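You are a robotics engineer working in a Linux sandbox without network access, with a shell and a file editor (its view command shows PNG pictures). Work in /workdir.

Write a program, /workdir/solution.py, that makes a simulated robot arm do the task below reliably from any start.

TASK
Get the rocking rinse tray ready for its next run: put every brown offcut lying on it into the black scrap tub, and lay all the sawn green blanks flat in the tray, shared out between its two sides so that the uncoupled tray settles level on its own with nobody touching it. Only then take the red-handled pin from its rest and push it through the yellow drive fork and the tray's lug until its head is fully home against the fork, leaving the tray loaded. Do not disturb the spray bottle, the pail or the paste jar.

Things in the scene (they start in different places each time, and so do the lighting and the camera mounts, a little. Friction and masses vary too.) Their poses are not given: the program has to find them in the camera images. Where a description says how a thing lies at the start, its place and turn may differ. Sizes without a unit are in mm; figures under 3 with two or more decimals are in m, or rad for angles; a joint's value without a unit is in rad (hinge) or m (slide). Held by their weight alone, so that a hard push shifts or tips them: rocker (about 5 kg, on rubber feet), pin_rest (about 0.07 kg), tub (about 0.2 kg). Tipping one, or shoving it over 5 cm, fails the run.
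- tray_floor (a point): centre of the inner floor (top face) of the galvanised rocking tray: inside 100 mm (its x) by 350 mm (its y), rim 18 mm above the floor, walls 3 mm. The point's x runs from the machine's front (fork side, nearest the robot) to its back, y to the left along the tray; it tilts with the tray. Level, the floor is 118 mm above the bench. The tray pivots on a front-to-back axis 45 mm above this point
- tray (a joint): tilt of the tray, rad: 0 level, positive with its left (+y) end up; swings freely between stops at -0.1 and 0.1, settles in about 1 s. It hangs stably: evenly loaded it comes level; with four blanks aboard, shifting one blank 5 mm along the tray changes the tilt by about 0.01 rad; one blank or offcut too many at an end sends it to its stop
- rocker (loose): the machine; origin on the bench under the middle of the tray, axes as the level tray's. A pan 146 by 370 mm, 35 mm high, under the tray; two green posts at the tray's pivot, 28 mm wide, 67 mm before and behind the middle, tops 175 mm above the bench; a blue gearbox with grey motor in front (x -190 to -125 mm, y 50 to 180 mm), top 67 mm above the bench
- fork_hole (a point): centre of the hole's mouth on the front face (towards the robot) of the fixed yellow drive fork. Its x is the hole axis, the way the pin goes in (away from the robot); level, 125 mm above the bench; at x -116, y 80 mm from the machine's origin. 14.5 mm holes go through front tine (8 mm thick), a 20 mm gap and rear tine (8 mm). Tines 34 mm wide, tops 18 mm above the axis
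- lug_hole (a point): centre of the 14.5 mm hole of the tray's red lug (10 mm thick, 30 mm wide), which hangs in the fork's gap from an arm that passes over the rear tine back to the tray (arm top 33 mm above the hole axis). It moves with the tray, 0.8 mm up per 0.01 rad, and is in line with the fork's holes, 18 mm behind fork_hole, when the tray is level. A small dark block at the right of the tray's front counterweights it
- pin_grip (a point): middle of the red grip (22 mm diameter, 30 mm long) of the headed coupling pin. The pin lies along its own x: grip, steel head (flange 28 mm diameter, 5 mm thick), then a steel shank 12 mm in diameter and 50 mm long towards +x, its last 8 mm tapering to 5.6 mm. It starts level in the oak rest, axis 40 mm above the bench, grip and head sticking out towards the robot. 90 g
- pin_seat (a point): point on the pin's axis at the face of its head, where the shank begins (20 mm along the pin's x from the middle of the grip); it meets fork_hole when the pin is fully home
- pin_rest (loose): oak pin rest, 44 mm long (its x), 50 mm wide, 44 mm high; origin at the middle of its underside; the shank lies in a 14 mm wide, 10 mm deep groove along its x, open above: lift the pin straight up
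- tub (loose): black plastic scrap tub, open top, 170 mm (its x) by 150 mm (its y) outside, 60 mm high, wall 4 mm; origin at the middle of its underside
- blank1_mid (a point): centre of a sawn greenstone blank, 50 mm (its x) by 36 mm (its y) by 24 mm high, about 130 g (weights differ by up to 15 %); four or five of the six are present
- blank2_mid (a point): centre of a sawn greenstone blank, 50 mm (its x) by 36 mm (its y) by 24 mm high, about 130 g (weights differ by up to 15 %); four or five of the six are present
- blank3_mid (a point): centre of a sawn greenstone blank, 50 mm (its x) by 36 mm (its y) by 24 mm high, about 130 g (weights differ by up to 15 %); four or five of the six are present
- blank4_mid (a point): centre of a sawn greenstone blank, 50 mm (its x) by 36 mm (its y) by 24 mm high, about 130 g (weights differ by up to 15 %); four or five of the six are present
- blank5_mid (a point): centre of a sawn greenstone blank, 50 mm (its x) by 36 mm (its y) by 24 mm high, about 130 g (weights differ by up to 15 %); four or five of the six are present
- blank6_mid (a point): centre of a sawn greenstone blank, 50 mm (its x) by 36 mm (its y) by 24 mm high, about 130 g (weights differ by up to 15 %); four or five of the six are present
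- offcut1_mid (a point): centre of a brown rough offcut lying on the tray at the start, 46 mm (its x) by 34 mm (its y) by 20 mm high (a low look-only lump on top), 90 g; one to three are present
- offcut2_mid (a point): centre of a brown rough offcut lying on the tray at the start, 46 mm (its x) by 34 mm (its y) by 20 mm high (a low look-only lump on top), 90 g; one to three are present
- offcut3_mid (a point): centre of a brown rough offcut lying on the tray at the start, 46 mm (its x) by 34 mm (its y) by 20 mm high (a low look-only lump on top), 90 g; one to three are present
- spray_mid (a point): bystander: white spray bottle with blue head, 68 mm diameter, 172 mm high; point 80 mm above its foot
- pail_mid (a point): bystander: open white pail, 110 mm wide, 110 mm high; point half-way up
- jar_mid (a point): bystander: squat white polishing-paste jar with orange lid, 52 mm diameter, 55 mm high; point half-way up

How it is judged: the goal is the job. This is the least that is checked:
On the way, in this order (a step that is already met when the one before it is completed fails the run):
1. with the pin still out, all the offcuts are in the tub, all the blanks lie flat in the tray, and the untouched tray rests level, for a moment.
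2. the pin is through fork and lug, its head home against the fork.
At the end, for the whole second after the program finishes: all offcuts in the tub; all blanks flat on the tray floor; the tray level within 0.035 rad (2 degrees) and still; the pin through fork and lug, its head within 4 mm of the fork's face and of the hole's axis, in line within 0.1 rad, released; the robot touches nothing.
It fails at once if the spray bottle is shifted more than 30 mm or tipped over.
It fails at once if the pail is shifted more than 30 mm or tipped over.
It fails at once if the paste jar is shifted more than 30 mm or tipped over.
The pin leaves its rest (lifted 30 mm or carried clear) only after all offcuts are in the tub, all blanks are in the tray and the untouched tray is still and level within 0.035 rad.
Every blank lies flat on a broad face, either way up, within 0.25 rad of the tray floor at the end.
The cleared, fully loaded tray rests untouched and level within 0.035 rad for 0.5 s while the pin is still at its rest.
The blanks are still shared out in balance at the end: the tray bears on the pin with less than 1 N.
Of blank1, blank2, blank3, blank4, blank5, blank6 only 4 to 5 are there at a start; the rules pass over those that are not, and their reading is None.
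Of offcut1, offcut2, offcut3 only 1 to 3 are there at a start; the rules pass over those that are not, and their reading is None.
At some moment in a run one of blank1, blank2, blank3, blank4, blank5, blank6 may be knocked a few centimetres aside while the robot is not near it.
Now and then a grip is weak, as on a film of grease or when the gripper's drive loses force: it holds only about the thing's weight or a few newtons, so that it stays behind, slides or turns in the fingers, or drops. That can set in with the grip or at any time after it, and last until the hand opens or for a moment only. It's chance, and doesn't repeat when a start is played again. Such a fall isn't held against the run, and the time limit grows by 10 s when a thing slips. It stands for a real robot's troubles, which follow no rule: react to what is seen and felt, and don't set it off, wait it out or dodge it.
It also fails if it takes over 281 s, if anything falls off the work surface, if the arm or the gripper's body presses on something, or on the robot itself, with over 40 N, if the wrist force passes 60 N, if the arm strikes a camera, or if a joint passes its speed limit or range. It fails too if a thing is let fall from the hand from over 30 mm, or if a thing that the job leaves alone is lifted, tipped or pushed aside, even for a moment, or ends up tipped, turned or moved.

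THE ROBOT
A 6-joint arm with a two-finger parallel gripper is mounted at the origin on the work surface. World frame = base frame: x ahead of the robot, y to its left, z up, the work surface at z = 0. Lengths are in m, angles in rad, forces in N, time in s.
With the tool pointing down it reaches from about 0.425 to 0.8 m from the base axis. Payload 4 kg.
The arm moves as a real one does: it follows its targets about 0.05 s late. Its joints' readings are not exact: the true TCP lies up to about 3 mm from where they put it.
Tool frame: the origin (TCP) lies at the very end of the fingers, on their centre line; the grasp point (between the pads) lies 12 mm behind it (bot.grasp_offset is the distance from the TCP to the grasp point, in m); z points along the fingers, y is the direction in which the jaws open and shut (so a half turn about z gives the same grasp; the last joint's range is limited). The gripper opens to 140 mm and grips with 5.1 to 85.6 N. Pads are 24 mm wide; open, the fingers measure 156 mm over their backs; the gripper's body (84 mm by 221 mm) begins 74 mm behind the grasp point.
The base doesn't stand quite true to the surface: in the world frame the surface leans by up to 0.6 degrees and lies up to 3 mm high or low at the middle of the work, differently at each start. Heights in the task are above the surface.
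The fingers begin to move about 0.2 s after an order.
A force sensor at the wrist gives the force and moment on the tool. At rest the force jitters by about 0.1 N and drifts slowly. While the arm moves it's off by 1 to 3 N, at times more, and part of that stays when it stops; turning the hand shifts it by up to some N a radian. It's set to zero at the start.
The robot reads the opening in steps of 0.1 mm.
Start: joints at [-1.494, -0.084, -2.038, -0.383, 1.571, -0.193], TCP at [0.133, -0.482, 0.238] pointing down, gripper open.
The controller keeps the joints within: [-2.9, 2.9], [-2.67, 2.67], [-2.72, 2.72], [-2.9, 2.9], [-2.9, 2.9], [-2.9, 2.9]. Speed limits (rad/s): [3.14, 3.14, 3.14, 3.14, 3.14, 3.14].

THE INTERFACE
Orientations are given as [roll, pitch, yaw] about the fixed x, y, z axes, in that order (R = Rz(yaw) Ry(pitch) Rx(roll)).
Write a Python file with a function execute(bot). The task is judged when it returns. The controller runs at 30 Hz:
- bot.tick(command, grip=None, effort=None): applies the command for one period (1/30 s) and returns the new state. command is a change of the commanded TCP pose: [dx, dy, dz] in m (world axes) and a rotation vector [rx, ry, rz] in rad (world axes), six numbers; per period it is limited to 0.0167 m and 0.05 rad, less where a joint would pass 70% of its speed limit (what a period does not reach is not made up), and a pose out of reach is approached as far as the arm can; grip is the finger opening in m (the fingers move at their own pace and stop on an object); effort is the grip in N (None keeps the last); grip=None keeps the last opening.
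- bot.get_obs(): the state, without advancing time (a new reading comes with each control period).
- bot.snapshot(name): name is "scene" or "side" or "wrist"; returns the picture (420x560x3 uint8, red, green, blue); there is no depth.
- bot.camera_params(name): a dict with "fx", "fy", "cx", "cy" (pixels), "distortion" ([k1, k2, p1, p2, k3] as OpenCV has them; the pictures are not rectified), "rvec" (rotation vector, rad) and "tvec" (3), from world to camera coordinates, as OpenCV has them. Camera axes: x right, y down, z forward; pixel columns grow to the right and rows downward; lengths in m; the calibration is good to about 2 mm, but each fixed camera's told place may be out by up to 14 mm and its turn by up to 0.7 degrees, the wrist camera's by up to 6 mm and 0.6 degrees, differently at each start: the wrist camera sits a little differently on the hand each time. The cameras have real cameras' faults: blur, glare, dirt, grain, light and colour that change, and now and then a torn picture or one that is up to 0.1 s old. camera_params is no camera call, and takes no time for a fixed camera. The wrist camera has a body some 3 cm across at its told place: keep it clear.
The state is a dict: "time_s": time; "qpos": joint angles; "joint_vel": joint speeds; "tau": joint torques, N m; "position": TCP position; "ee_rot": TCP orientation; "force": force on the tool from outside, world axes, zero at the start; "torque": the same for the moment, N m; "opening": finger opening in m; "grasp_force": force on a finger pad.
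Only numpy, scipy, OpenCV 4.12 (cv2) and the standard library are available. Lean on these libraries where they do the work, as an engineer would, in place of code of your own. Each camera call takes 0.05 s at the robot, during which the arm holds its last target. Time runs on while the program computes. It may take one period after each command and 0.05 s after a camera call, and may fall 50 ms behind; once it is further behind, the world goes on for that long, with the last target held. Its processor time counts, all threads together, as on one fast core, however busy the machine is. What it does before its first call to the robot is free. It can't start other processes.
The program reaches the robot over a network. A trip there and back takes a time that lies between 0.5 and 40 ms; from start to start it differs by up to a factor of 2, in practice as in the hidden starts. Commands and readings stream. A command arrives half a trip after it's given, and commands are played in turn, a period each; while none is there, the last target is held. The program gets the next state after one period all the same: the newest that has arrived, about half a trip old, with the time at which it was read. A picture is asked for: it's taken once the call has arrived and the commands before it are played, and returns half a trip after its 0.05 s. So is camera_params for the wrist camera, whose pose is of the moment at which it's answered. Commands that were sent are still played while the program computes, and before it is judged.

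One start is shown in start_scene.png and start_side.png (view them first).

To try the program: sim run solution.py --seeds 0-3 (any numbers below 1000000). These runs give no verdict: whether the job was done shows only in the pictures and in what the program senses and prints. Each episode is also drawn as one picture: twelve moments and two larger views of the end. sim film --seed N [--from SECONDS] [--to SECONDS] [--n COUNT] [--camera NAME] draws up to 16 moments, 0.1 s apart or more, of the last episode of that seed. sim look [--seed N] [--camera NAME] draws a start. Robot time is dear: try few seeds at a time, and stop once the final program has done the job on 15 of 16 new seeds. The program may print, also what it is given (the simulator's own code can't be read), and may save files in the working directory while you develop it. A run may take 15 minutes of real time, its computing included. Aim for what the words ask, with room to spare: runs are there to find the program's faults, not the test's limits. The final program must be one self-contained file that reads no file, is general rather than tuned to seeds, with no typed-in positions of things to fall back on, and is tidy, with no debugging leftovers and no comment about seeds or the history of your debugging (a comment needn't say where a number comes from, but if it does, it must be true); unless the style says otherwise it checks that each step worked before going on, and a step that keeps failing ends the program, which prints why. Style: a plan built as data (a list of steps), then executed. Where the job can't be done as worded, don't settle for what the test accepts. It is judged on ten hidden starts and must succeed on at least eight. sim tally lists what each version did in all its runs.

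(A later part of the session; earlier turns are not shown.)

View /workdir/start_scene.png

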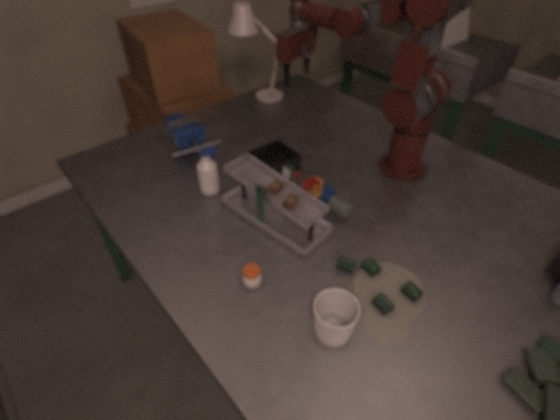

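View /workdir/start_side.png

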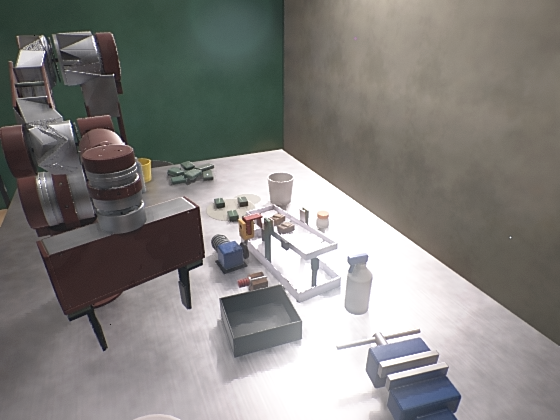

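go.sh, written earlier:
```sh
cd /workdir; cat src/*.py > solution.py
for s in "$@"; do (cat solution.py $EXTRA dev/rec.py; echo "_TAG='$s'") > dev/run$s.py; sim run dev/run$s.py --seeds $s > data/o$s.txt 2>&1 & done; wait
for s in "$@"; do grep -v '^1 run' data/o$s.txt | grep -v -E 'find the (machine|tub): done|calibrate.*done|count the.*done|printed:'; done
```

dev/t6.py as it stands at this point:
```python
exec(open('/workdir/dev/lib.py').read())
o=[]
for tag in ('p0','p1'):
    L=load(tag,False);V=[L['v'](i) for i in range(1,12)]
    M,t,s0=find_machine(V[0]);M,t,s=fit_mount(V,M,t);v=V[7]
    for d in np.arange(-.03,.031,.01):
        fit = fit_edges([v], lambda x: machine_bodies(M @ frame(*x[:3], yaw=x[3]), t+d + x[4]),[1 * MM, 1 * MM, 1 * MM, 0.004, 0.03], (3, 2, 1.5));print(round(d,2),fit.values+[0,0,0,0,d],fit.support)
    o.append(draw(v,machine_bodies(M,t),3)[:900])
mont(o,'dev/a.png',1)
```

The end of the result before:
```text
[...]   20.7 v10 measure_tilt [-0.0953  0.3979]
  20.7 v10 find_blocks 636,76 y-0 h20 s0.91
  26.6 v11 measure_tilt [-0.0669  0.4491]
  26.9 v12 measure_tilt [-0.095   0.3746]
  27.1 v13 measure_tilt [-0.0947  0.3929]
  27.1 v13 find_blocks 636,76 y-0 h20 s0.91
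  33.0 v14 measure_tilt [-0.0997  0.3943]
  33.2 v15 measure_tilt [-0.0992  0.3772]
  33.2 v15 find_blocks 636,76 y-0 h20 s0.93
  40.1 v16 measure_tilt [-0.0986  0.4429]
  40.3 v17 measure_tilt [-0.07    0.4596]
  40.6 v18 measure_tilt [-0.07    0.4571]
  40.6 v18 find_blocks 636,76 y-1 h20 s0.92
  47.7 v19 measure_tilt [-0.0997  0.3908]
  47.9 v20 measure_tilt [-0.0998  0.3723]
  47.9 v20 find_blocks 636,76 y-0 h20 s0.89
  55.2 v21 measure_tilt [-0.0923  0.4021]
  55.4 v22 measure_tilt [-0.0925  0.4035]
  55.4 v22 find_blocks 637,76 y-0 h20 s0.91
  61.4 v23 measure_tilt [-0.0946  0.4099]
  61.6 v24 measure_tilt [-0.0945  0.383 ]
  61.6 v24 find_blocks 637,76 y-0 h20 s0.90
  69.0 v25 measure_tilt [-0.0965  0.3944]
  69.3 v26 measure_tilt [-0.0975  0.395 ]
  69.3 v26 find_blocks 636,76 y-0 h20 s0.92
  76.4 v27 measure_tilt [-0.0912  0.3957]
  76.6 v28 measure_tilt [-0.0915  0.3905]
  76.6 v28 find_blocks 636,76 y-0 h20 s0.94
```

```bash
cd /workdir && cat data/f105.txt; cat > dev/t.py <<'E'
exec(open('dev/lib.py').read())
L=load(105)
print(p6(inv(L['m0'])@L['mount']))
ims=[draw(L['v'](i),machine_bodies(L['machine'],0.0116)) for i in (5,6,7,8)]
cv2.imwrite('dev/a.png',np.vstack([np.hstack(ims[:2]),np.hstack(ims[2:])]))
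ims=[L['views'][i]['img'][...,::-1] for i in (2,5,6,7,8,9)]
cv2.imwrite('dev/b.png',np.vstack([np.hstack(ims[:3]),np.hstack(ims[3:])]))
E
python3 dev/t.py; cat src/a_model.py; cat dev/rec.py
```

View /workdir/dev/a.png

View /workdir/dev/b.png

```text
seed 105: ran (31.24 s, 1.49 s of it while the program computed)
  peaks (forces smoothed over 0.04 s; joint_speed as a share of its limit): {'wrist_N': 6.29, 'joint_speed': 0.59}
  printed:
      6.6 s  find the machine: done
     13.0 s  calibrate the wrist camera: done
     13.0 s  find the tub: done
     13.0 s  find the pin in its rest: done
     15.4 s  count the offcuts: done
     28.2 s  put the offcuts in the tub: done
     28.8 s  take the level from the empty tray: the emptied tray does not hang level
     29.7 s  take the level from the empty tray: the emptied tray does not hang level
    Stopped: could not take the level from the empty tray: the emptied tray does not hang level.
seed 105 drawn, picture: /workdir/pics/film_35_105.png
1 run
[-0.0044 -0.0008  0.0018 -0.0034  0.0007  0.0032]
"""Clear the rocking rinse tray, load it in balance, and couple it to its drive with the pin.

Everything is found with the wrist camera: colour gives a first guess, and the edges of a solid
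model fitted to the pictures give the pose. The camera's mount is calibrated on the machine itself.
The job is the list PLAN at the end of this file; execute() works through it.
"""
from collections import Counter, namedtuple
from itertools import chain, product

import cv2
import numpy as np
from numpy.linalg import inv, norm
from scipy.cluster.vq import kmeans2
from scipy.optimize import least_squares
from scipy.spatial import ConvexHull
from scipy.spatial.transform import Rotation

MM = 1e-3
X, Y, Z, ROLL, PITCH, YAW = range(6)


class Setback(Exception):
    """A step went wrong in a way that another try may put right."""


# ---------------------------------------------------------------- geometry

def frame(x=0.0, y=0.0, z=0.0, roll=0.0, pitch=0.0, yaw=0.0):
    pose = np.eye(4)
    pose[:3, :3] = Rotation.from_euler("xyz", [roll, pitch, yaw]).as_matrix()
    pose[:3, 3] = x, y, z
    return pose


def apply(pose, points):
    return np.asarray(points) @ pose[:3, :3].T + pose[:3, 3]


def origin(pose):
    return pose[:3, 3]


def heading(vector):
    return np.arctan2(vector[1], vector[0])


def raised(pose, height):
    return frame(z=height) @ pose


class Solid:
    """A convex part, with its edges cut into short pieces that can be looked for in a picture."""

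    def __init__(self, corners, colour=None, piece=6 * MM):
        self.corners, self.colour = np.asarray(corners), colour
        hull = ConvexHull(self.corners)
        self.planes = np.unique(hull.equations.round(7), axis=0)
        pieces = []
        for face, neighbours in enumerate(hull.neighbors):
            for k, other in enumerate(neighbours):
                left, right = hull.equations[[face, other], :3]
                if face < other and left @ right < 0.999:
                    start, end = self.corners[np.delete(hull.simplices[face], k)]
                    count = max(1, round(norm(end - start) / piece))
                    step = (end - start) / count
                    pieces += [(start + (i + 0.5) * step, step, left, right) for i in range(count)]
        self.middles, self.spans, self.left, self.right = map(np.array, zip(*pieces))

    def outline(self, eye):
        """Which pieces lie on the silhouette, seen from eye."""
        sight = eye - self.middles
        return ((sight * self.left).sum(1) > 0) != ((sight * self.right).sum(1) > 0)

    def hides(self, points, eye):
        """Which of the points lie inside or behind this solid, seen from eye."""
        outside = points @ self.planes[:, :3].T + self.planes[:, 3]
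        rate = (eye - points) @ self.planes[:, :3].T + 1e-12
        crossing = -outside / rate
        enter = np.where(rate < 0, crossing, 0).max(1).clip(0)
        return enter < np.where(rate > 0, crossing, 1).min(1)


def box(xs, ys, zs, colour=None, piece=6 * MM):
    """A box from its extents in mm."""
    return Solid(np.array(list(product(xs, ys, zs))) * MM, colour, piece)


def rod(sections, colour=None):
    """A round part along x from its (x, radius) sections in mm."""
    turns = np.linspace(0, 2 * np.pi, 16, endpoint=False)
    return Solid(np.array([(x, r * np.cos(a), r * np.sin(a)) for x, r in sections for a in turns]) * MM, colour)


def slab(length, width, height, colour):
    return box((-length / 2, length / 2), (-width / 2, width / 2), (-height / 2, height / 2), colour, 7 * MM)


def top_face(solid):
    corners = solid.corners.copy()
    corners[:, Z] = corners[:, Z].clip(corners[:, Z].max() - 1 * MM)
    return Solid(corners, solid.colour, 7 * MM)


# ---------------------------------------------------------------- the things

FLOOR_HEIGHT, PIVOT_HEIGHT, TILT_STOP = 118 * MM, 163 * MM, 0.1
TRAY_HALF = np.array([50, 175]) * MM
TUB_HALF, TUB_HEIGHT, TUB_FLOOR = np.array([85, 75]) * MM, 60 * MM, 4 * MM
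PAIL_RADIUS, PAIL_HEIGHT = 55 * MM, 110 * MM
SPRAY_RADIUS, SPRAY_HEIGHT = 34 * MM, 172 * MM
JAR_HEIGHT = 55 * MM
FORK_HOLE = frame(-116 * MM, 80 * MM, 125 * MM)
PIN_SEAT, PIN_TIP, PIN_REST_HEIGHT = 20 * MM, 70 * MM, 40 * MM
PIN_POSTURES = [(PIN_REST_HEIGHT, 0.0), (17.5 * MM, 0.188)]  # height and pitch in its rest, and on the bench

FORK = [box((-116, -108), (63, 97), (85, 143), "yellow"), box((-88, -80), (63, 97), (85, 143), "yellow")]
POSTS = [box((63.5 * side, 71 * side), (-14, 14), (35, 175), "green", 9 * MM) for side in (-1, 1)]
PAN = box((-73, 73), (-185, 185), (0, 35), "steel", 14 * MM)
GEARBOX = box((-188, -126), (51, 109), (8, 64), "blue")
MOTOR = box((-183, -131), (109, 180), (8, 65))
MACHINE = [*FORK, *POSTS, PAN, GEARBOX, MOTOR]

TROUGH = box((-53, 53), (-178, 178), (-3, 18), "steel", 10 * MM)
INNER_RIM = box((-50, 50), (-175, 175), (18.1, 18.2), "steel", 10 * MM)
LUG_ARM = box((-103, -48), (65, 95), (39, 40), "red")
LUG = [LUG_ARM, box((-103, -93), (65, 95), (-8, 38.9)), box((-53, -48), (65, 95), (0, 38.9))]
HANGERS = [box((-55, -50), (-15, 15), (0, 56)), box((50, 55), (-15, 15), (0, 56))]
COUNTERWEIGHT = box((-63, -53.1), (-95, -65), (-3, 16))
TRAY = [TROUGH, INNER_RIM, *LUG, *HANGERS, COUNTERWEIGHT]  # about the middle of its floor

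PIN = [  # about the middle of its grip
    rod([(-15, 11), (15, 11)], "red"),
    rod([(15.1, 14), (20, 14)], "steel"),
    rod([(20.1, 6), (62, 6), (70, 2.8)], "steel"),
]
PIN_REST = box((-22, 22), (-25, 25), (0, 44), "brown")
PIN_IN_REST = frame(x=-42 * MM, z=PIN_REST_HEIGHT)
TUB = [box((-83, 83), (-73, 73), (0, 60))]
JAR = box((-28, 28), (-28, 28), (0, 55))
POSTURES = {  # lying flat, on a long side, on end
    "blank": [slab(50, 36, 24, "green"), slab(50, 24, 36, "green"), slab(36, 24, 50, "green")],
    "offcut": [slab(46, 34, 20, "brown"), slab(46, 20, 34, "brown"), slab(34, 20, 46, "brown")],
}
TOP_FACES = {solid: top_face(solid) for solids in POSTURES.values() for solid in solids}
HUES = {  # middle and spread, in degrees
    "red": (1, 14), "orange": (20, 16), "brown": (28, 17), "yellow": (50, 16), "green": (138, 45), "blue": (222, 25),
}


def tray_pose(machine, tilt):
    return machine @ frame(z=PIVOT_HEIGHT, roll=tilt) @ frame(z=FLOOR_HEIGHT - PIVOT_HEIGHT)


def hand_boxes(opening):
    """The two fingers, their slides, body, wrist and camera as (low corner, high corner) in the tool frame."""
    gap = opening / 2 / MM
    return np.array([
        [(-12, gap, -86), (12, gap + 8, 0)],
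        [(-12, -gap - 8, -86), (12, -gap, 0)],
        [(-24, -gap - 45, -100), (24, gap + 45, -84)],
        [(-32, -113, -190), (32, 113, -93)],
        [(-44, -44, -300), (44, 44, -190)],
        [(58, 3, -205), (98, 43, -160)],
    ]) * MM



# ---- development recorder
import pickle as _pk, os as _os, time as _time, traceback as _tb
np.set_printoptions(precision=4,suppress=True,linewidth=170)
_L={'views':[],'ticks':[],'marks':[]}
def _p6(T): return np.r_[T[:3,3],Rotation.from_matrix(T[:3,:3]).as_euler('xyz')]
_vi=View.__init__
def _init(self,camera,picture,tool,opening,margin):
    _vi(self,camera,picture,tool,opening,margin); self.n=len(_L['views'])
    j=_J[0]
    _L['views'].append(dict(img=picture,tool=tool,opening=opening,t=j.arm.state['time_s'],tilt=j.tilt))
View.__init__=_init
_J=[None]
_ji=Job.__init__
def _jinit(self,bot): _J[0]=self;_ji(self,bot);_L['cam']=bot.camera_params('wrist');_L['tool0']=self.arm.pose
Job.__init__=_jinit
_st=Arm.step
def _step(self,pose):
    try:_st(self,pose)
    finally:
        s=self.state;_L['ticks'].append([s['time_s'],*origin(pose),*s['position'],*s['force'],s['opening'],s['grasp_force'],*s['qpos'],*s['torque']])
Arm.step=_step
def _wrap(name,fmt):
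    f=globals()[name]
    def g(*a,**k):
        r=f(*a,**k);_L['marks'].append(f"{_J[0].arm.state['time_s']:6.1f} v{len(_L['views'])-1} {name} {fmt(r)}");return r
    globals()[name]=g
_wrap('find_machine',lambda r:(r[0] is not None and _p6(r[0]),round(float(r[1]),4),round(float(r[2]),2)))
_wrap('fit_mount',lambda r:(_p6(r[0]),round(float(r[1]),4),round(float(r[2]),2)))
_wrap('measure_tilt',lambda r:np.array(r))
_wrap('find_tub',lambda r:(_p6(r[0]),round(r[1],2)))
_wrap('find_pail',lambda r:(r[0],round(r[1],2)))
_wrap('fit_pin',lambda r:(_p6(r[0]),_p6(inv(_J[0].bench)@r[0])[2],r[1]))
_wrap('find_blocks',lambda r:' | '.join(f"{b.pose[0,3]*1e3:.0f},{b.pose[1,3]*1e3:.0f} y{_J[0].along_tray(b)*1e3:.0f} h{b.size[2]*1e3:.0f} s{b.score:.2f}" for b in r))
_ex=execute
def execute(bot):
    try:_ex(bot)
    except Exception:print(_tb.format_exc())
    j=_J[0];_L.update(machine=j.machine,mount=j.camera.mount,tub=j.tub)
    tag=_TAG
    _pk.dump(_L,open(f'data/r{tag}.pkl','wb'));open(f'data/r{tag}.txt','w').write('\n'.join(_L['marks'])+'\n')
_wrap('fit_held_pin',lambda r:(_p6(_J[0].pin_hold@inv(_J[0].arm.pose)@r[0]),r[1]))
_wrap('fit_pin_rest',lambda r:(r[0] is not None and _p6(r[0]),r[1]))
```

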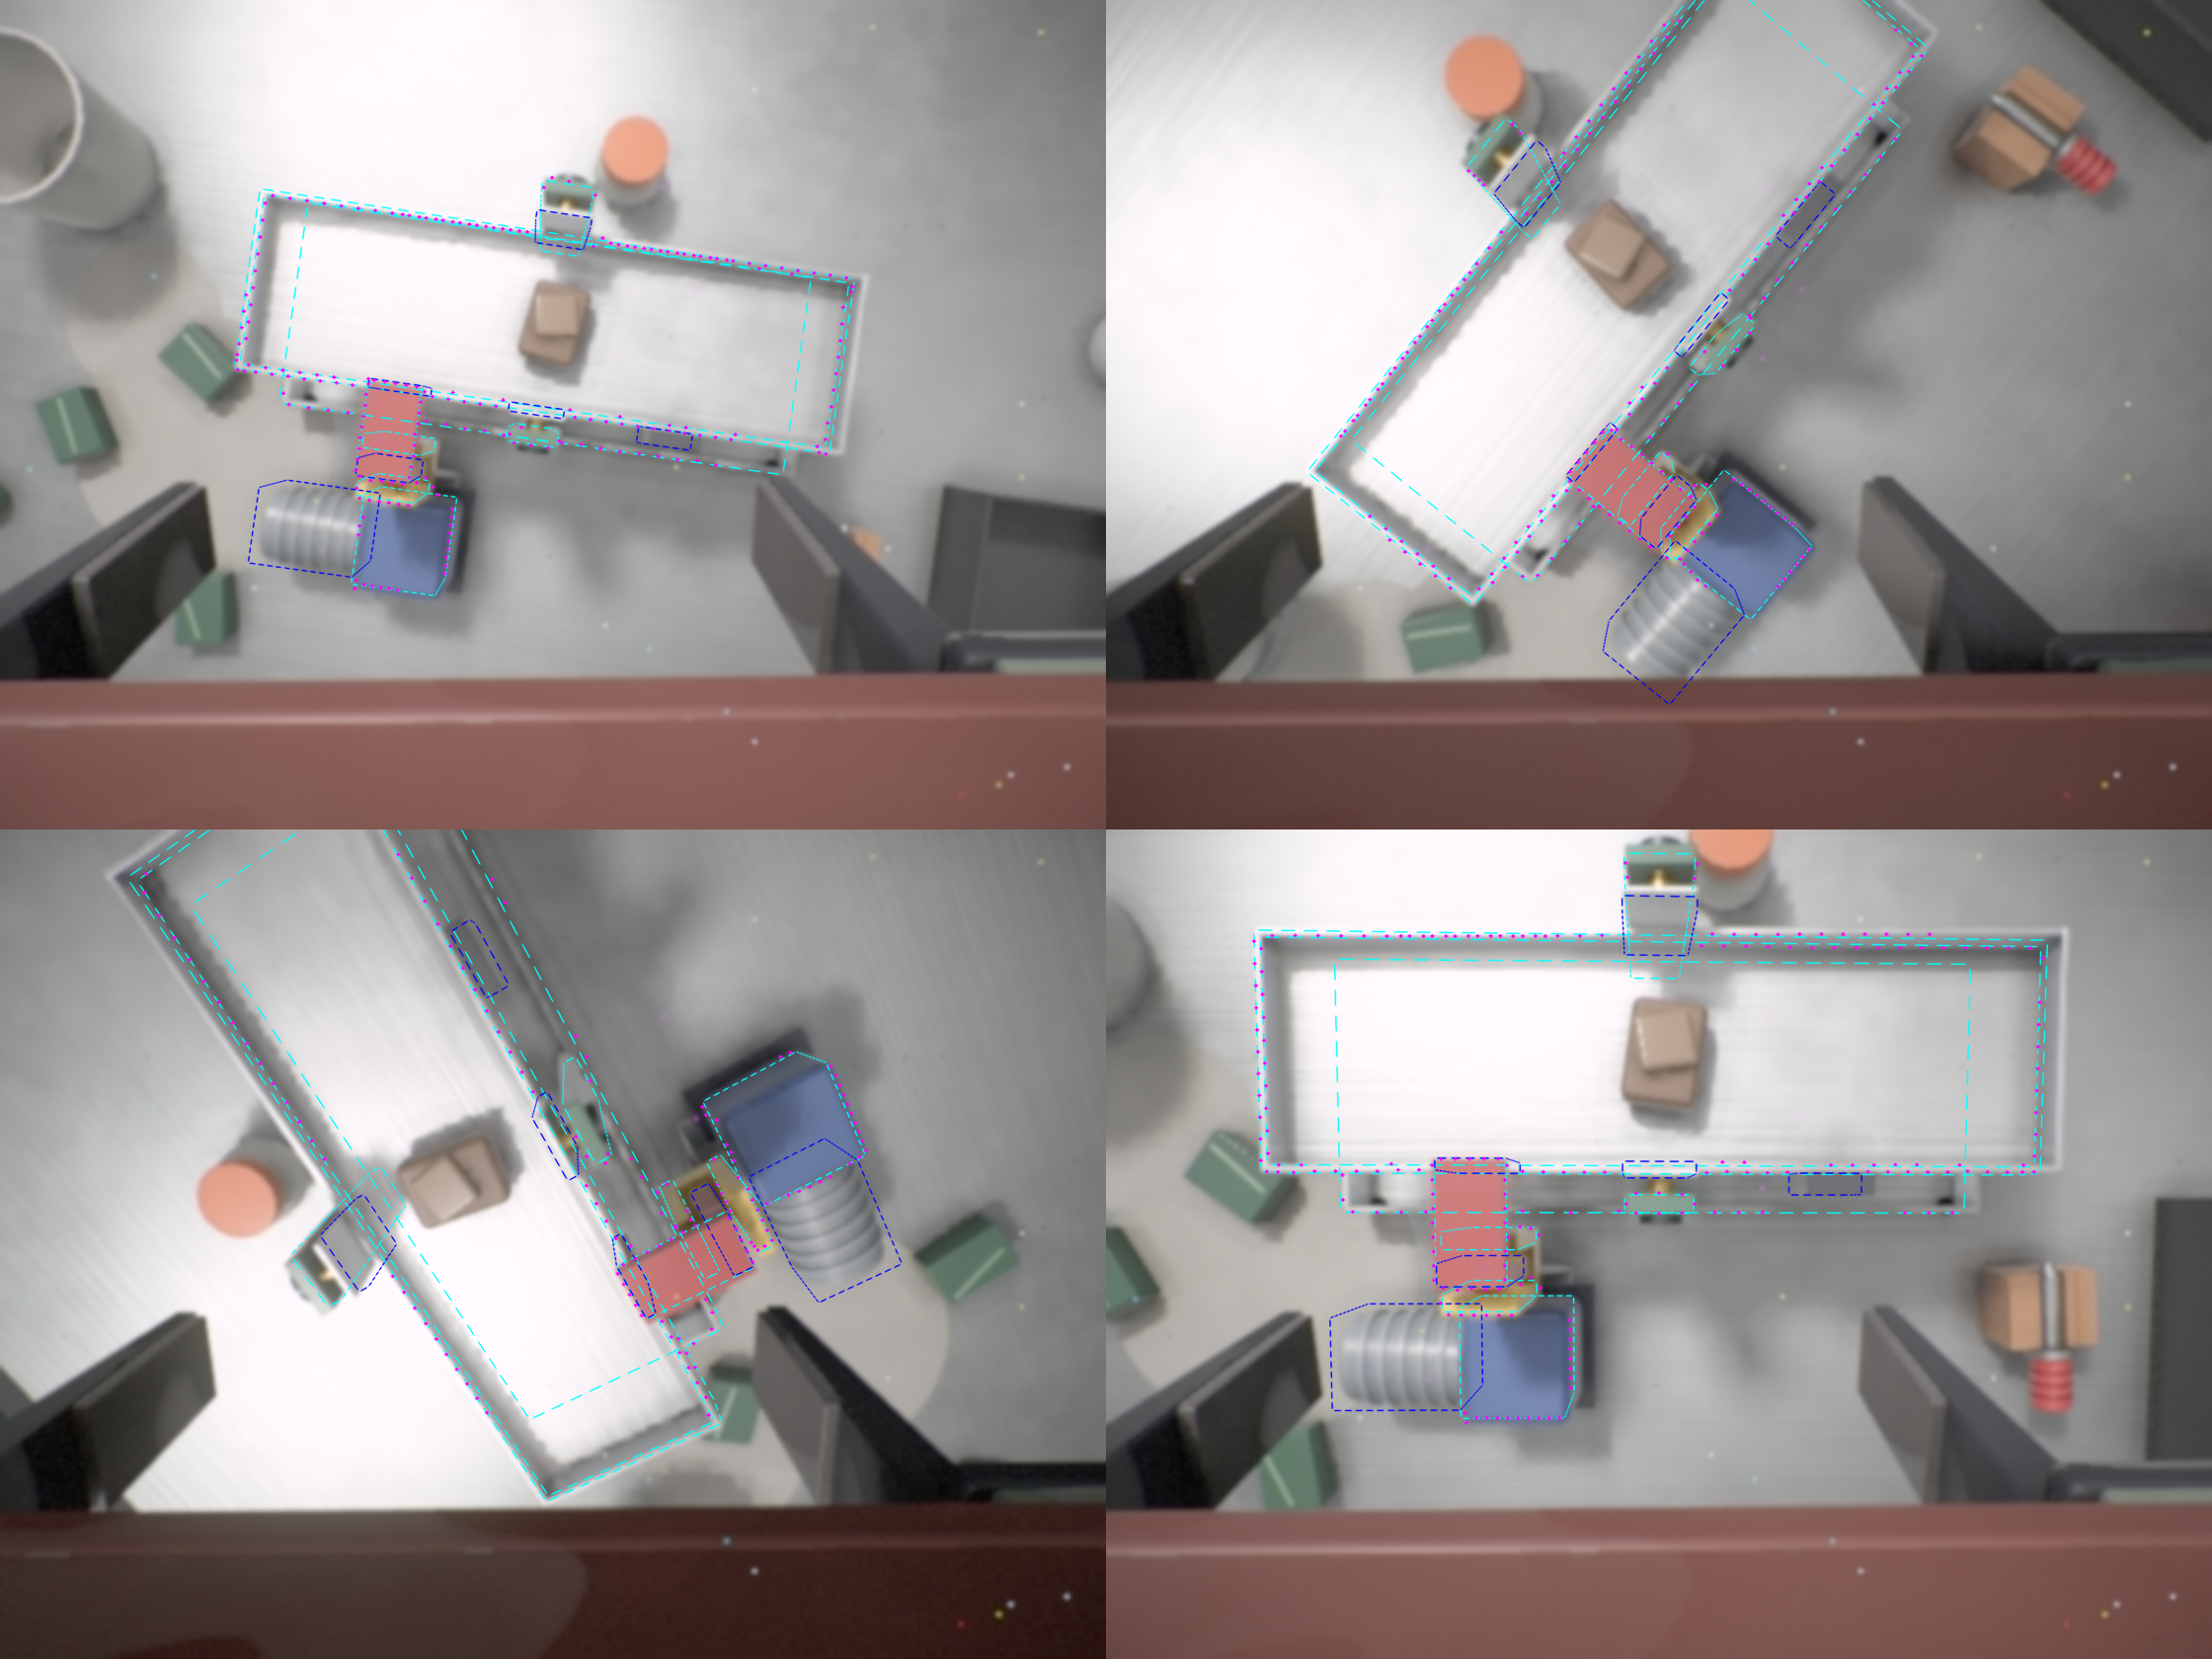

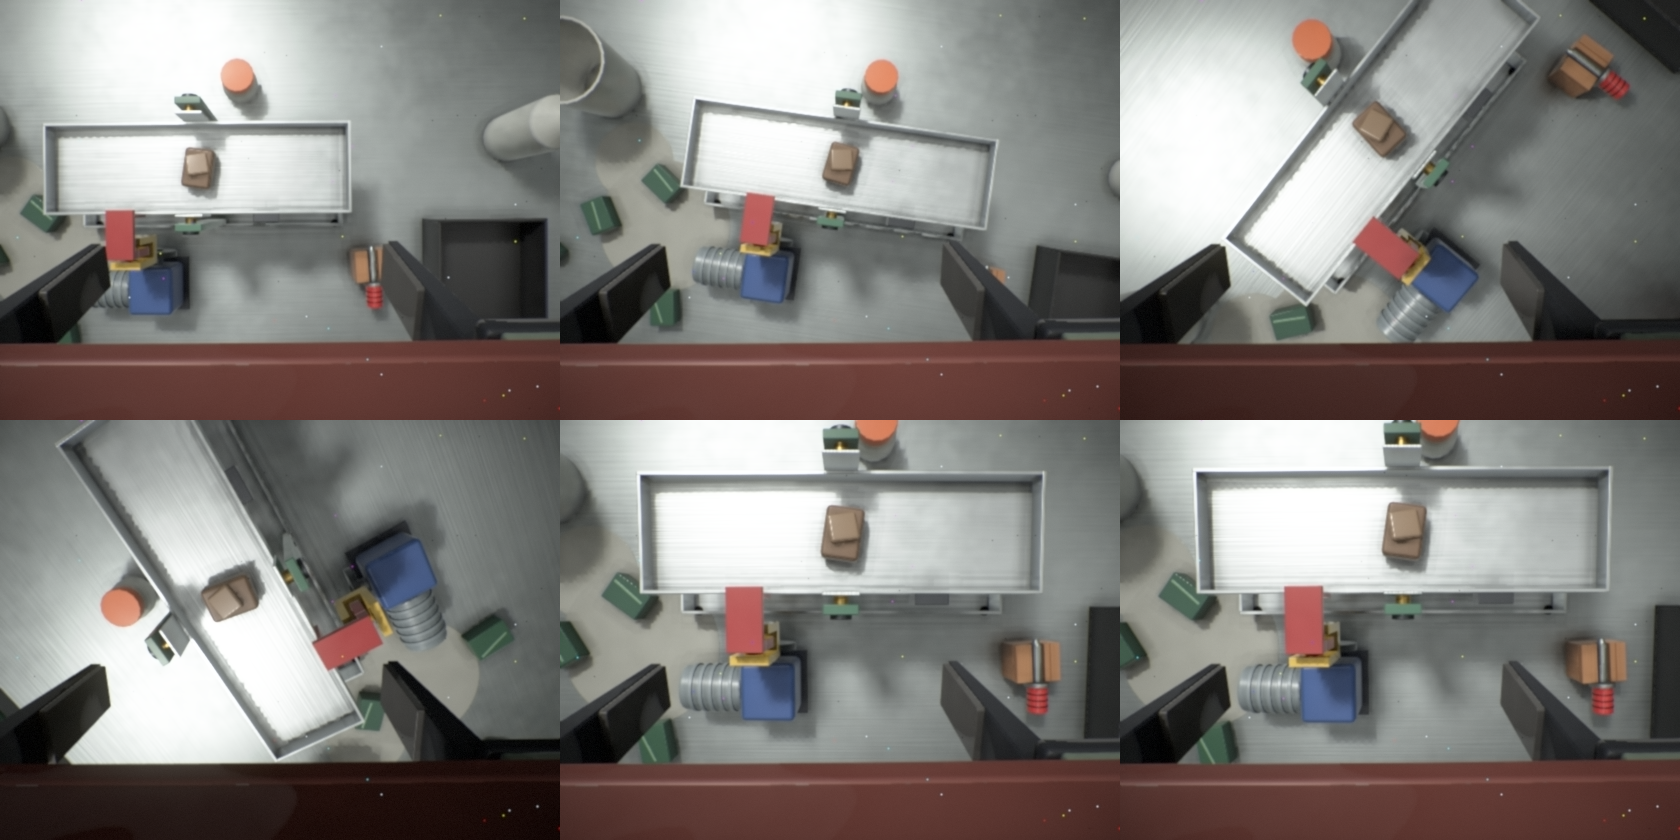

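```bash
cd /workdir && echo 'PLAN=PLAN[:5]' > dev/short.py; EXTRA=dev/short.py bash dev/go.sh 12 13 14 15 >/dev/null;  EXTRA=dev/short.py bash dev/go.sh 16 17 18 19 > /dev/null; grep -E 'find_machine|fit_mount' data/r{0,1,2,3,4,5,6,7,8,9,10,11,12,13,14,15,16,17,18,19}.txt; grep -h -E 'ran|Stop' data/o1[2-9].txt; nproc
```

```text
data/r0.txt:   5.7 v2 find_machine (array([ 0.6141, -0.1475,  0.008 ,  0.    ,  0.    , -0.1447]), 0.0358, 0.54)
data/r0.txt:  13.3 v5 fit_mount (array([ 0.6192, -0.1483,  0.0033,  0.0037,  0.0014, -0.1451]), -0.0215, 0.6)
data/r1.txt:   6.6 v2 find_machine (array([ 0.6241, -0.0105,  0.0005,  0.    ,  0.    ,  0.136 ]), 0.0553, 0.77)
data/r1.txt:  13.8 v5 fit_mount (array([ 0.6279, -0.0161,  0.0007,  0.0006,  0.0073,  0.1308]), 0.0535, 0.64)
data/r2.txt:   6.5 v2 find_machine (array([ 0.6291, -0.1648,  0.0013,  0.    ,  0.    , -0.1333]), -0.0962, 0.45)
data/r2.txt:  13.9 v5 fit_mount (array([ 0.6362, -0.1614, -0.0001,  0.0098, -0.0027, -0.1252]), 0.0626, 0.51)
data/r3.txt:   5.7 v2 find_machine (array([ 0.6603, -0.042 ,  0.0009,  0.    ,  0.    ,  0.0233]), -0.094, 0.71)
data/r3.txt:  12.8 v5 fit_mount (array([ 0.6642, -0.0408, -0.0009,  0.0153, -0.0114,  0.0223]), -0.1144, 0.63)
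data/r4.txt:   6.6 v2 find_machine (array([ 0.6659,  0.0323,  0.0004,  0.    ,  0.    , -0.1209]), -0.0948, 0.66)
data/r4.txt:  13.4 v5 fit_mount (array([ 0.6657,  0.031 ,  0.0047, -0.0019,  0.0031, -0.1293]), -0.0988, 0.68)
data/r5.txt:   6.6 v2 find_machine (array([ 0.7125,  0.0001, -0.0003,  0.    ,  0.    , -0.0709]), 0.0187, 0.73)
data/r5.txt:  13.4 v5 fit_mount (array([ 0.7094,  0.0028,  0.0006,  0.0065, -0.0016, -0.0675]), 0.0139, 0.66)
data/r6.txt:   6.6 v2 find_machine (array([ 0.6515, -0.0591,  0.0055,  0.    ,  0.    , -0.0399]), -0.0383, 0.62)
data/r6.txt:  13.8 v5 fit_mount (array([ 0.6541, -0.0592,  0.0031,  0.0014,  0.0065, -0.0411]), -0.0023, 0.67)
data/r7.txt:   6.6 v2 find_machine (array([ 0.6946, -0.0542,  0.0042,  0.    ,  0.    , -0.0853]), -0.0093, 0.53)
data/r7.txt:  13.6 v5 fit_mount (array([ 0.7001, -0.0524,  0.0029,  0.0198, -0.0061, -0.0747]), -0.002, 0.62)
data/r8.txt:   6.6 v2 find_machine (array([0.6164, 0.0518, 0.0012, 0.    , 0.    , 0.0778]), 0.0056, 0.66)
data/r8.txt:  13.6 v5 fit_mount (array([ 0.6193,  0.0499,  0.0009, -0.0051,  0.0013,  0.0835]), 0.009, 0.64)
data/r9.txt:   6.6 v2 find_machine (array([0.7112, 0.0351, 0.0019, 0.    , 0.    , 0.0831]), -0.0453, 0.66)
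data/r9.txt:  13.6 v5 fit_mount (array([ 0.7102,  0.0371, -0.    , -0.0033,  0.0069,  0.0801]), -0.0433, 0.59)
data/r10.txt:   6.6 v2 find_machine (array([ 0.6206, -0.1044, -0.0007,  0.    ,  0.    , -0.1045]), 0.0891, 0.66)
data/r10.txt:  13.5 v5 fit_mount (array([ 0.6239, -0.11  ,  0.0025, -0.0002,  0.006 , -0.1038]), 0.0983, 0.63)
data/r11.txt:   5.7 v2 find_machine (array([ 0.6806, -0.1395, -0.0009,  0.    ,  0.    , -0.1431]), 0.0746, 0.61)
data/r11.txt:  12.9 v5 fit_mount (array([ 0.6874, -0.1373,  0.0003, -0.0085, -0.007 , -0.1434]), 0.0997, 0.58)
data/r12.txt:   5.7 v2 find_machine (array([ 0.7059, -0.0339,  0.0077,  0.    ,  0.    , -0.1009]), -0.048, 0.66)
data/r12.txt:  12.7 v5 fit_mount (array([ 0.7084, -0.0367,  0.0039, -0.007 , -0.011 , -0.0982]), -0.0489, 0.59)
data/r13.txt:   5.7 v2 find_machine (array([ 0.6032,  0.0017,  0.0038,  0.    ,  0.    , -0.0764]), 0.0258, 0.51)
data/r13.txt:  12.3 v5 fit_mount (array([ 0.603 ,  0.0064,  0.0011,  0.0057,  0.0054, -0.0747]), 0.0218, 0.51)
data/r14.txt:   6.6 v2 find_machine (array([0.6142, 0.032 , 0.0016, 0.    , 0.    , 0.1061]), 0.0083, 0.57)
data/r14.txt:  13.3 v5 fit_mount (array([ 0.6185,  0.0315,  0.0009, -0.0024, -0.007 ,  0.1049]), 0.0029, 0.6)
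data/r15.txt:   5.7 v2 find_machine (array([ 0.6195, -0.073 ,  0.0014,  0.    ,  0.    , -0.1389]), -0.0028, 0.59)
data/r15.txt:  12.4 v5 fit_mount (array([ 0.6245, -0.0794, -0.0015,  0.0033, -0.0014, -0.1351]), -0.0106, 0.56)
data/r16.txt:   6.6 v2 find_machine (array([ 0.657 , -0.1371,  0.0022,  0.    ,  0.    , -0.046 ]), -0.0402, 0.51)
data/r16.txt:  13.8 v5 fit_mount (array([ 0.6637, -0.1384,  0.0048, -0.0106, -0.0001, -0.0473]), -0.1, 0.62)
data/r17.txt:   5.7 v2 find_machine (array([ 0.6387, -0.1142,  0.007 ,  0.    ,  0.    , -0.0489]), 0.0112, 0.73)
data/r17.txt:  12.9 v5 fit_mount (array([ 0.6385, -0.1144,  0.0023,  0.0001, -0.0011, -0.0415]), -0.0087, 0.6)
data/r18.txt:   5.7 v2 find_machine (array([ 0.5737, -0.0906,  0.0019,  0.    ,  0.    , -0.128 ]), 0.052, 0.51)
data/r18.txt:  12.5 v5 fit_mount (array([ 0.581 , -0.0903,  0.003 ,  0.0039, -0.0093, -0.1244]), -0.0099, 0.64)
data/r19.txt:   6.6 v2 find_machine (array([ 0.6753,  0.0019,  0.0023,  0.    ,  0.    , -0.1436]), -0.0375, 0.65)
data/r19.txt:  13.3 v5 fit_mount (array([ 0.6772, -0.0016,  0.002 ,  0.0004, -0.01  , -0.1391]), -0.0372, 0.62)
seed 12: ran (16.31 s, 1.14 s of it while the program computed)
    TypeError: unsupported operand type(s) for /: 'NoneType' and 'float'
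seed 13: ran (16.18 s, 1.44 s of it while the program computed)
    TypeError: unsupported operand type(s) for /: 'NoneType' and 'float'
seed 14: ran (16.97 s, 1.21 s of it while the program computed)
    TypeError: unsupported operand type(s) for /: 'NoneType' and 'float'
seed 15: ran (16.8 s, 1.93 s of it while the program computed)
    TypeError: unsupported operand type(s) for /: 'NoneType' and 'float'
seed 16: ran (17.44 s, 1.25 s of it while the program computed)
    TypeError: unsupported operand type(s) for /: 'NoneType' and 'float'
seed 17: ran (16.35 s, 1.04 s of it while the program computed)
    TypeError: unsupported operand type(s) for /: 'NoneType' and 'float'
seed 18: ran (15.98 s, 1.08 s of it while the program computed)
    TypeError: unsupported operand type(s) for /: 'NoneType' and 'float'
seed 19: ran (16.8 s, 0.98 s of it while the program computed)
    TypeError: unsupported operand type(s) for /: 'NoneType' and 'float'
4
```

```bash
cd /workdir && cp -r src src_v1 && cat > dev/cal.py <<'E'
import sys,os
os.environ['OMP_NUM_THREADS']=os.environ['OPENBLAS_NUM_THREADS']='1'
exec(open('dev/lib.py').read())
if len(sys.argv)>1: exec(open(sys.argv[1]).read())
from multiprocessing import Pool
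def one(s):
    L=load(s if s!='105b' else 105,cal=False);ids={105:[5,6,7,8],'105b':[2,6,7,8]}.get(s,[2,3,4,5])
    vs=[L['v'](i) for i in ids];rng=np.random.default_rng(0);R=[];t=time.process_time()
    for k in range(8):
        L['camera'].mount=L['m0'].copy() if k==0 else (L['m0'] if s in(105,'105b') else L['mount'])@frame(*rng.uniform(-.0035,.0035,3),*rng.uniform(-.006,.006,3))
        m,ti,s0=find_machine(vs[0]);m,ti,su=fit_mount(vs,m,ti)
        R.append([*origin(m@FORK_HOLE)*1e3,*p6(m)[3:]*1e3,ti*1e3,su,s0])
    R=np.array(R);med=np.median(R,0);d=np.abs(R-med)
    return f"{s:>4} med {med[:7].round(1)} maxdev {d.max(0)[:7].round(1)} sup {R[:,7].min():.2f}-{R[:,7].max():.2f} s0 {R[:,8].min():.2f} t {(time.process_time()-t)/8:.2f}",d.max(0)[:7]
with Pool(4) as p:
    r=p.map(one,[*range(20),105,'105b'],1)
for x in r: print(x[0])
print(np.mean([x[1] for x in r],0))
E
python3 dev/cal.py
```

```text
   0 med [ 516.1  -52.9  128.8    3.9    1.6 -144.9  -21.5] maxdev [ 0.1  0.1  1.3  0.5  1.6  3.9 16.4] sup 0.55-0.60 s0 0.54 t 0.64
   1 med [503.4  48.1 126.5   0.1   7.2 131.   54. ] maxdev [0.  0.1 0.1 1.5 0.6 0.5 1.6] sup 0.64-0.65 s0 0.75 t 0.57
   2 med [ 530.6  -68.7  125.4    9.9   -3.2 -125.2   62.5] maxdev [0.  0.  0.1 1.  0.5 0.2 0.7] sup 0.52-0.53 s0 0.42 t 0.58
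   3 med [ 545.1   34.6  124.    14.8  -11.1   22.  -113.7] maxdev [0.1 0.1 0.1 1.2 0.3 1.1 1.3] sup 0.63-0.64 s0 0.58 t 0.59
   4 med [ 561.4  125.5  129.9   -1.9    3.2 -129.4  -98.8] maxdev [0.  0.  0.1 0.5 0.3 0.7 0.3] sup 0.68-0.69 s0 0.66 t 0.57
   5 med [598.7  89.6 125.8   5.4  -1.9 -66.1  14.5] maxdev [0.2 0.2 0.  0.9 0.2 3.3 0.5] sup 0.65-0.67 s0 0.68 t 0.61
   6 med [542.4  25.4 129.    1.5   6.5 -42.2  -2.2] maxdev [0.1 0.  0.1 1.3 0.5 1.3 1.8] sup 0.67-0.68 s0 0.56 t 0.62
   7 med [589.4  33.6 128.8  19.9  -6.  -74.3  -2.1] maxdev [0.1 0.1 0.1 0.5 0.2 2.2 0.5] sup 0.61-0.62 s0 0.45 t 0.60
   8 med [497.1 120.6 125.7  -5.1   1.5  83.4   9.1] maxdev [0.  0.  0.1 0.3 0.4 0.3 0.2] sup 0.64-0.65 s0 0.59 t 0.62
   9 med [589.1 108.1 125.5  -2.9   7.   79.3 -43.4] maxdev [0.1 0.1 0.1 0.8 0.8 1.6 0.4] sup 0.58-0.60 s0 0.61 t 0.63
  10 med [ 517.5  -18.5  128.2   -0.3    5.9 -103.5   98.3] maxdev [0.1 0.1 0.5 0.2 0.5 0.4 3.4] sup 0.61-0.63 s0 0.52 t 0.70
  11 med [ 583.1  -40.5  124.5   -9.1   -7.9 -142.3   93.8] maxdev [0.1 0.  0.1 0.6 0.6 0.5 1.1] sup 0.56-0.57 s0 0.48 t 0.68
  12 med [599.3  55.2 127.2  -5.2 -10.7 -95.  -52. ] maxdev [0.3 0.3 0.4 4.4 0.4 3.9 4.6] sup 0.57-0.59 s0 0.58 t 0.59
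  13 med [493.9  94.2 127.3   6.8   5.5 -75.2  19.9] maxdev [ 0.1  0.5  0.5  9.7  0.9  0.9 10.8] sup 0.49-0.51 s0 0.44 t 0.64
  14 med [494.2  99.5 123.9  -0.8  -5.5 102.2   1.6] maxdev [0.8 1.  2.3 2.9 2.7 6.  3.2] sup 0.59-0.61 s0 0.55 t 0.57
  15 med [ 520.1   15.1  123.5    2.8   -1.5 -135.1  -10.2] maxdev [ 0.4  2.5  4.5 52.3  1.1  1.4 54.2] sup 0.54-0.56 s0 0.54 t 0.63
  16 med [ 551.7  -51.7  128.8  -10.5   -0.5  -47.1 -100. ] maxdev [0.  0.  0.  0.3 0.1 0.5 0.2] sup 0.61-0.62 s0 0.49 t 0.66
  17 med [525.8 -29.7 127.1  -0.3  -1.5 -41.5  -9.2] maxdev [0.1 0.1 0.1 0.5 1.  0.9 1.6] sup 0.60-0.61 s0 0.55 t 0.65
  18 med [ 474.6    3.2  127.2    3.9   -9.2 -124.3  -10.1] maxdev [0.  0.  0.  0.5 0.6 0.4 0.4] sup 0.63-0.65 s0 0.46 t 0.61
  19 med [ 572.1   93.8  125.9    0.3  -10.2 -138.4  -37.4] maxdev [0.1 0.1 0.1 0.5 0.3 1.8 0.2] sup 0.62-0.63 s0 0.61 t 0.59
 105 med [519.2 159.7 123.5  19.9  18.9   0.5  10.5] maxdev [ 0.7  0.8  4.4  3.6 12.4  4.7 17.9] sup 0.40-0.48 s0 0.46 t 0.65
105b med [520.3 159.  127.5   5.7   5.1   0.6   4.9] maxdev [ 1.2  0.5  1.9  1.8 11.   6.  10. ] sup 0.38-0.51 s0 0.29 t 0.74
[0.2154 0.3113 0.7718 3.9017 1.677  1.9323 5.966 ]
```

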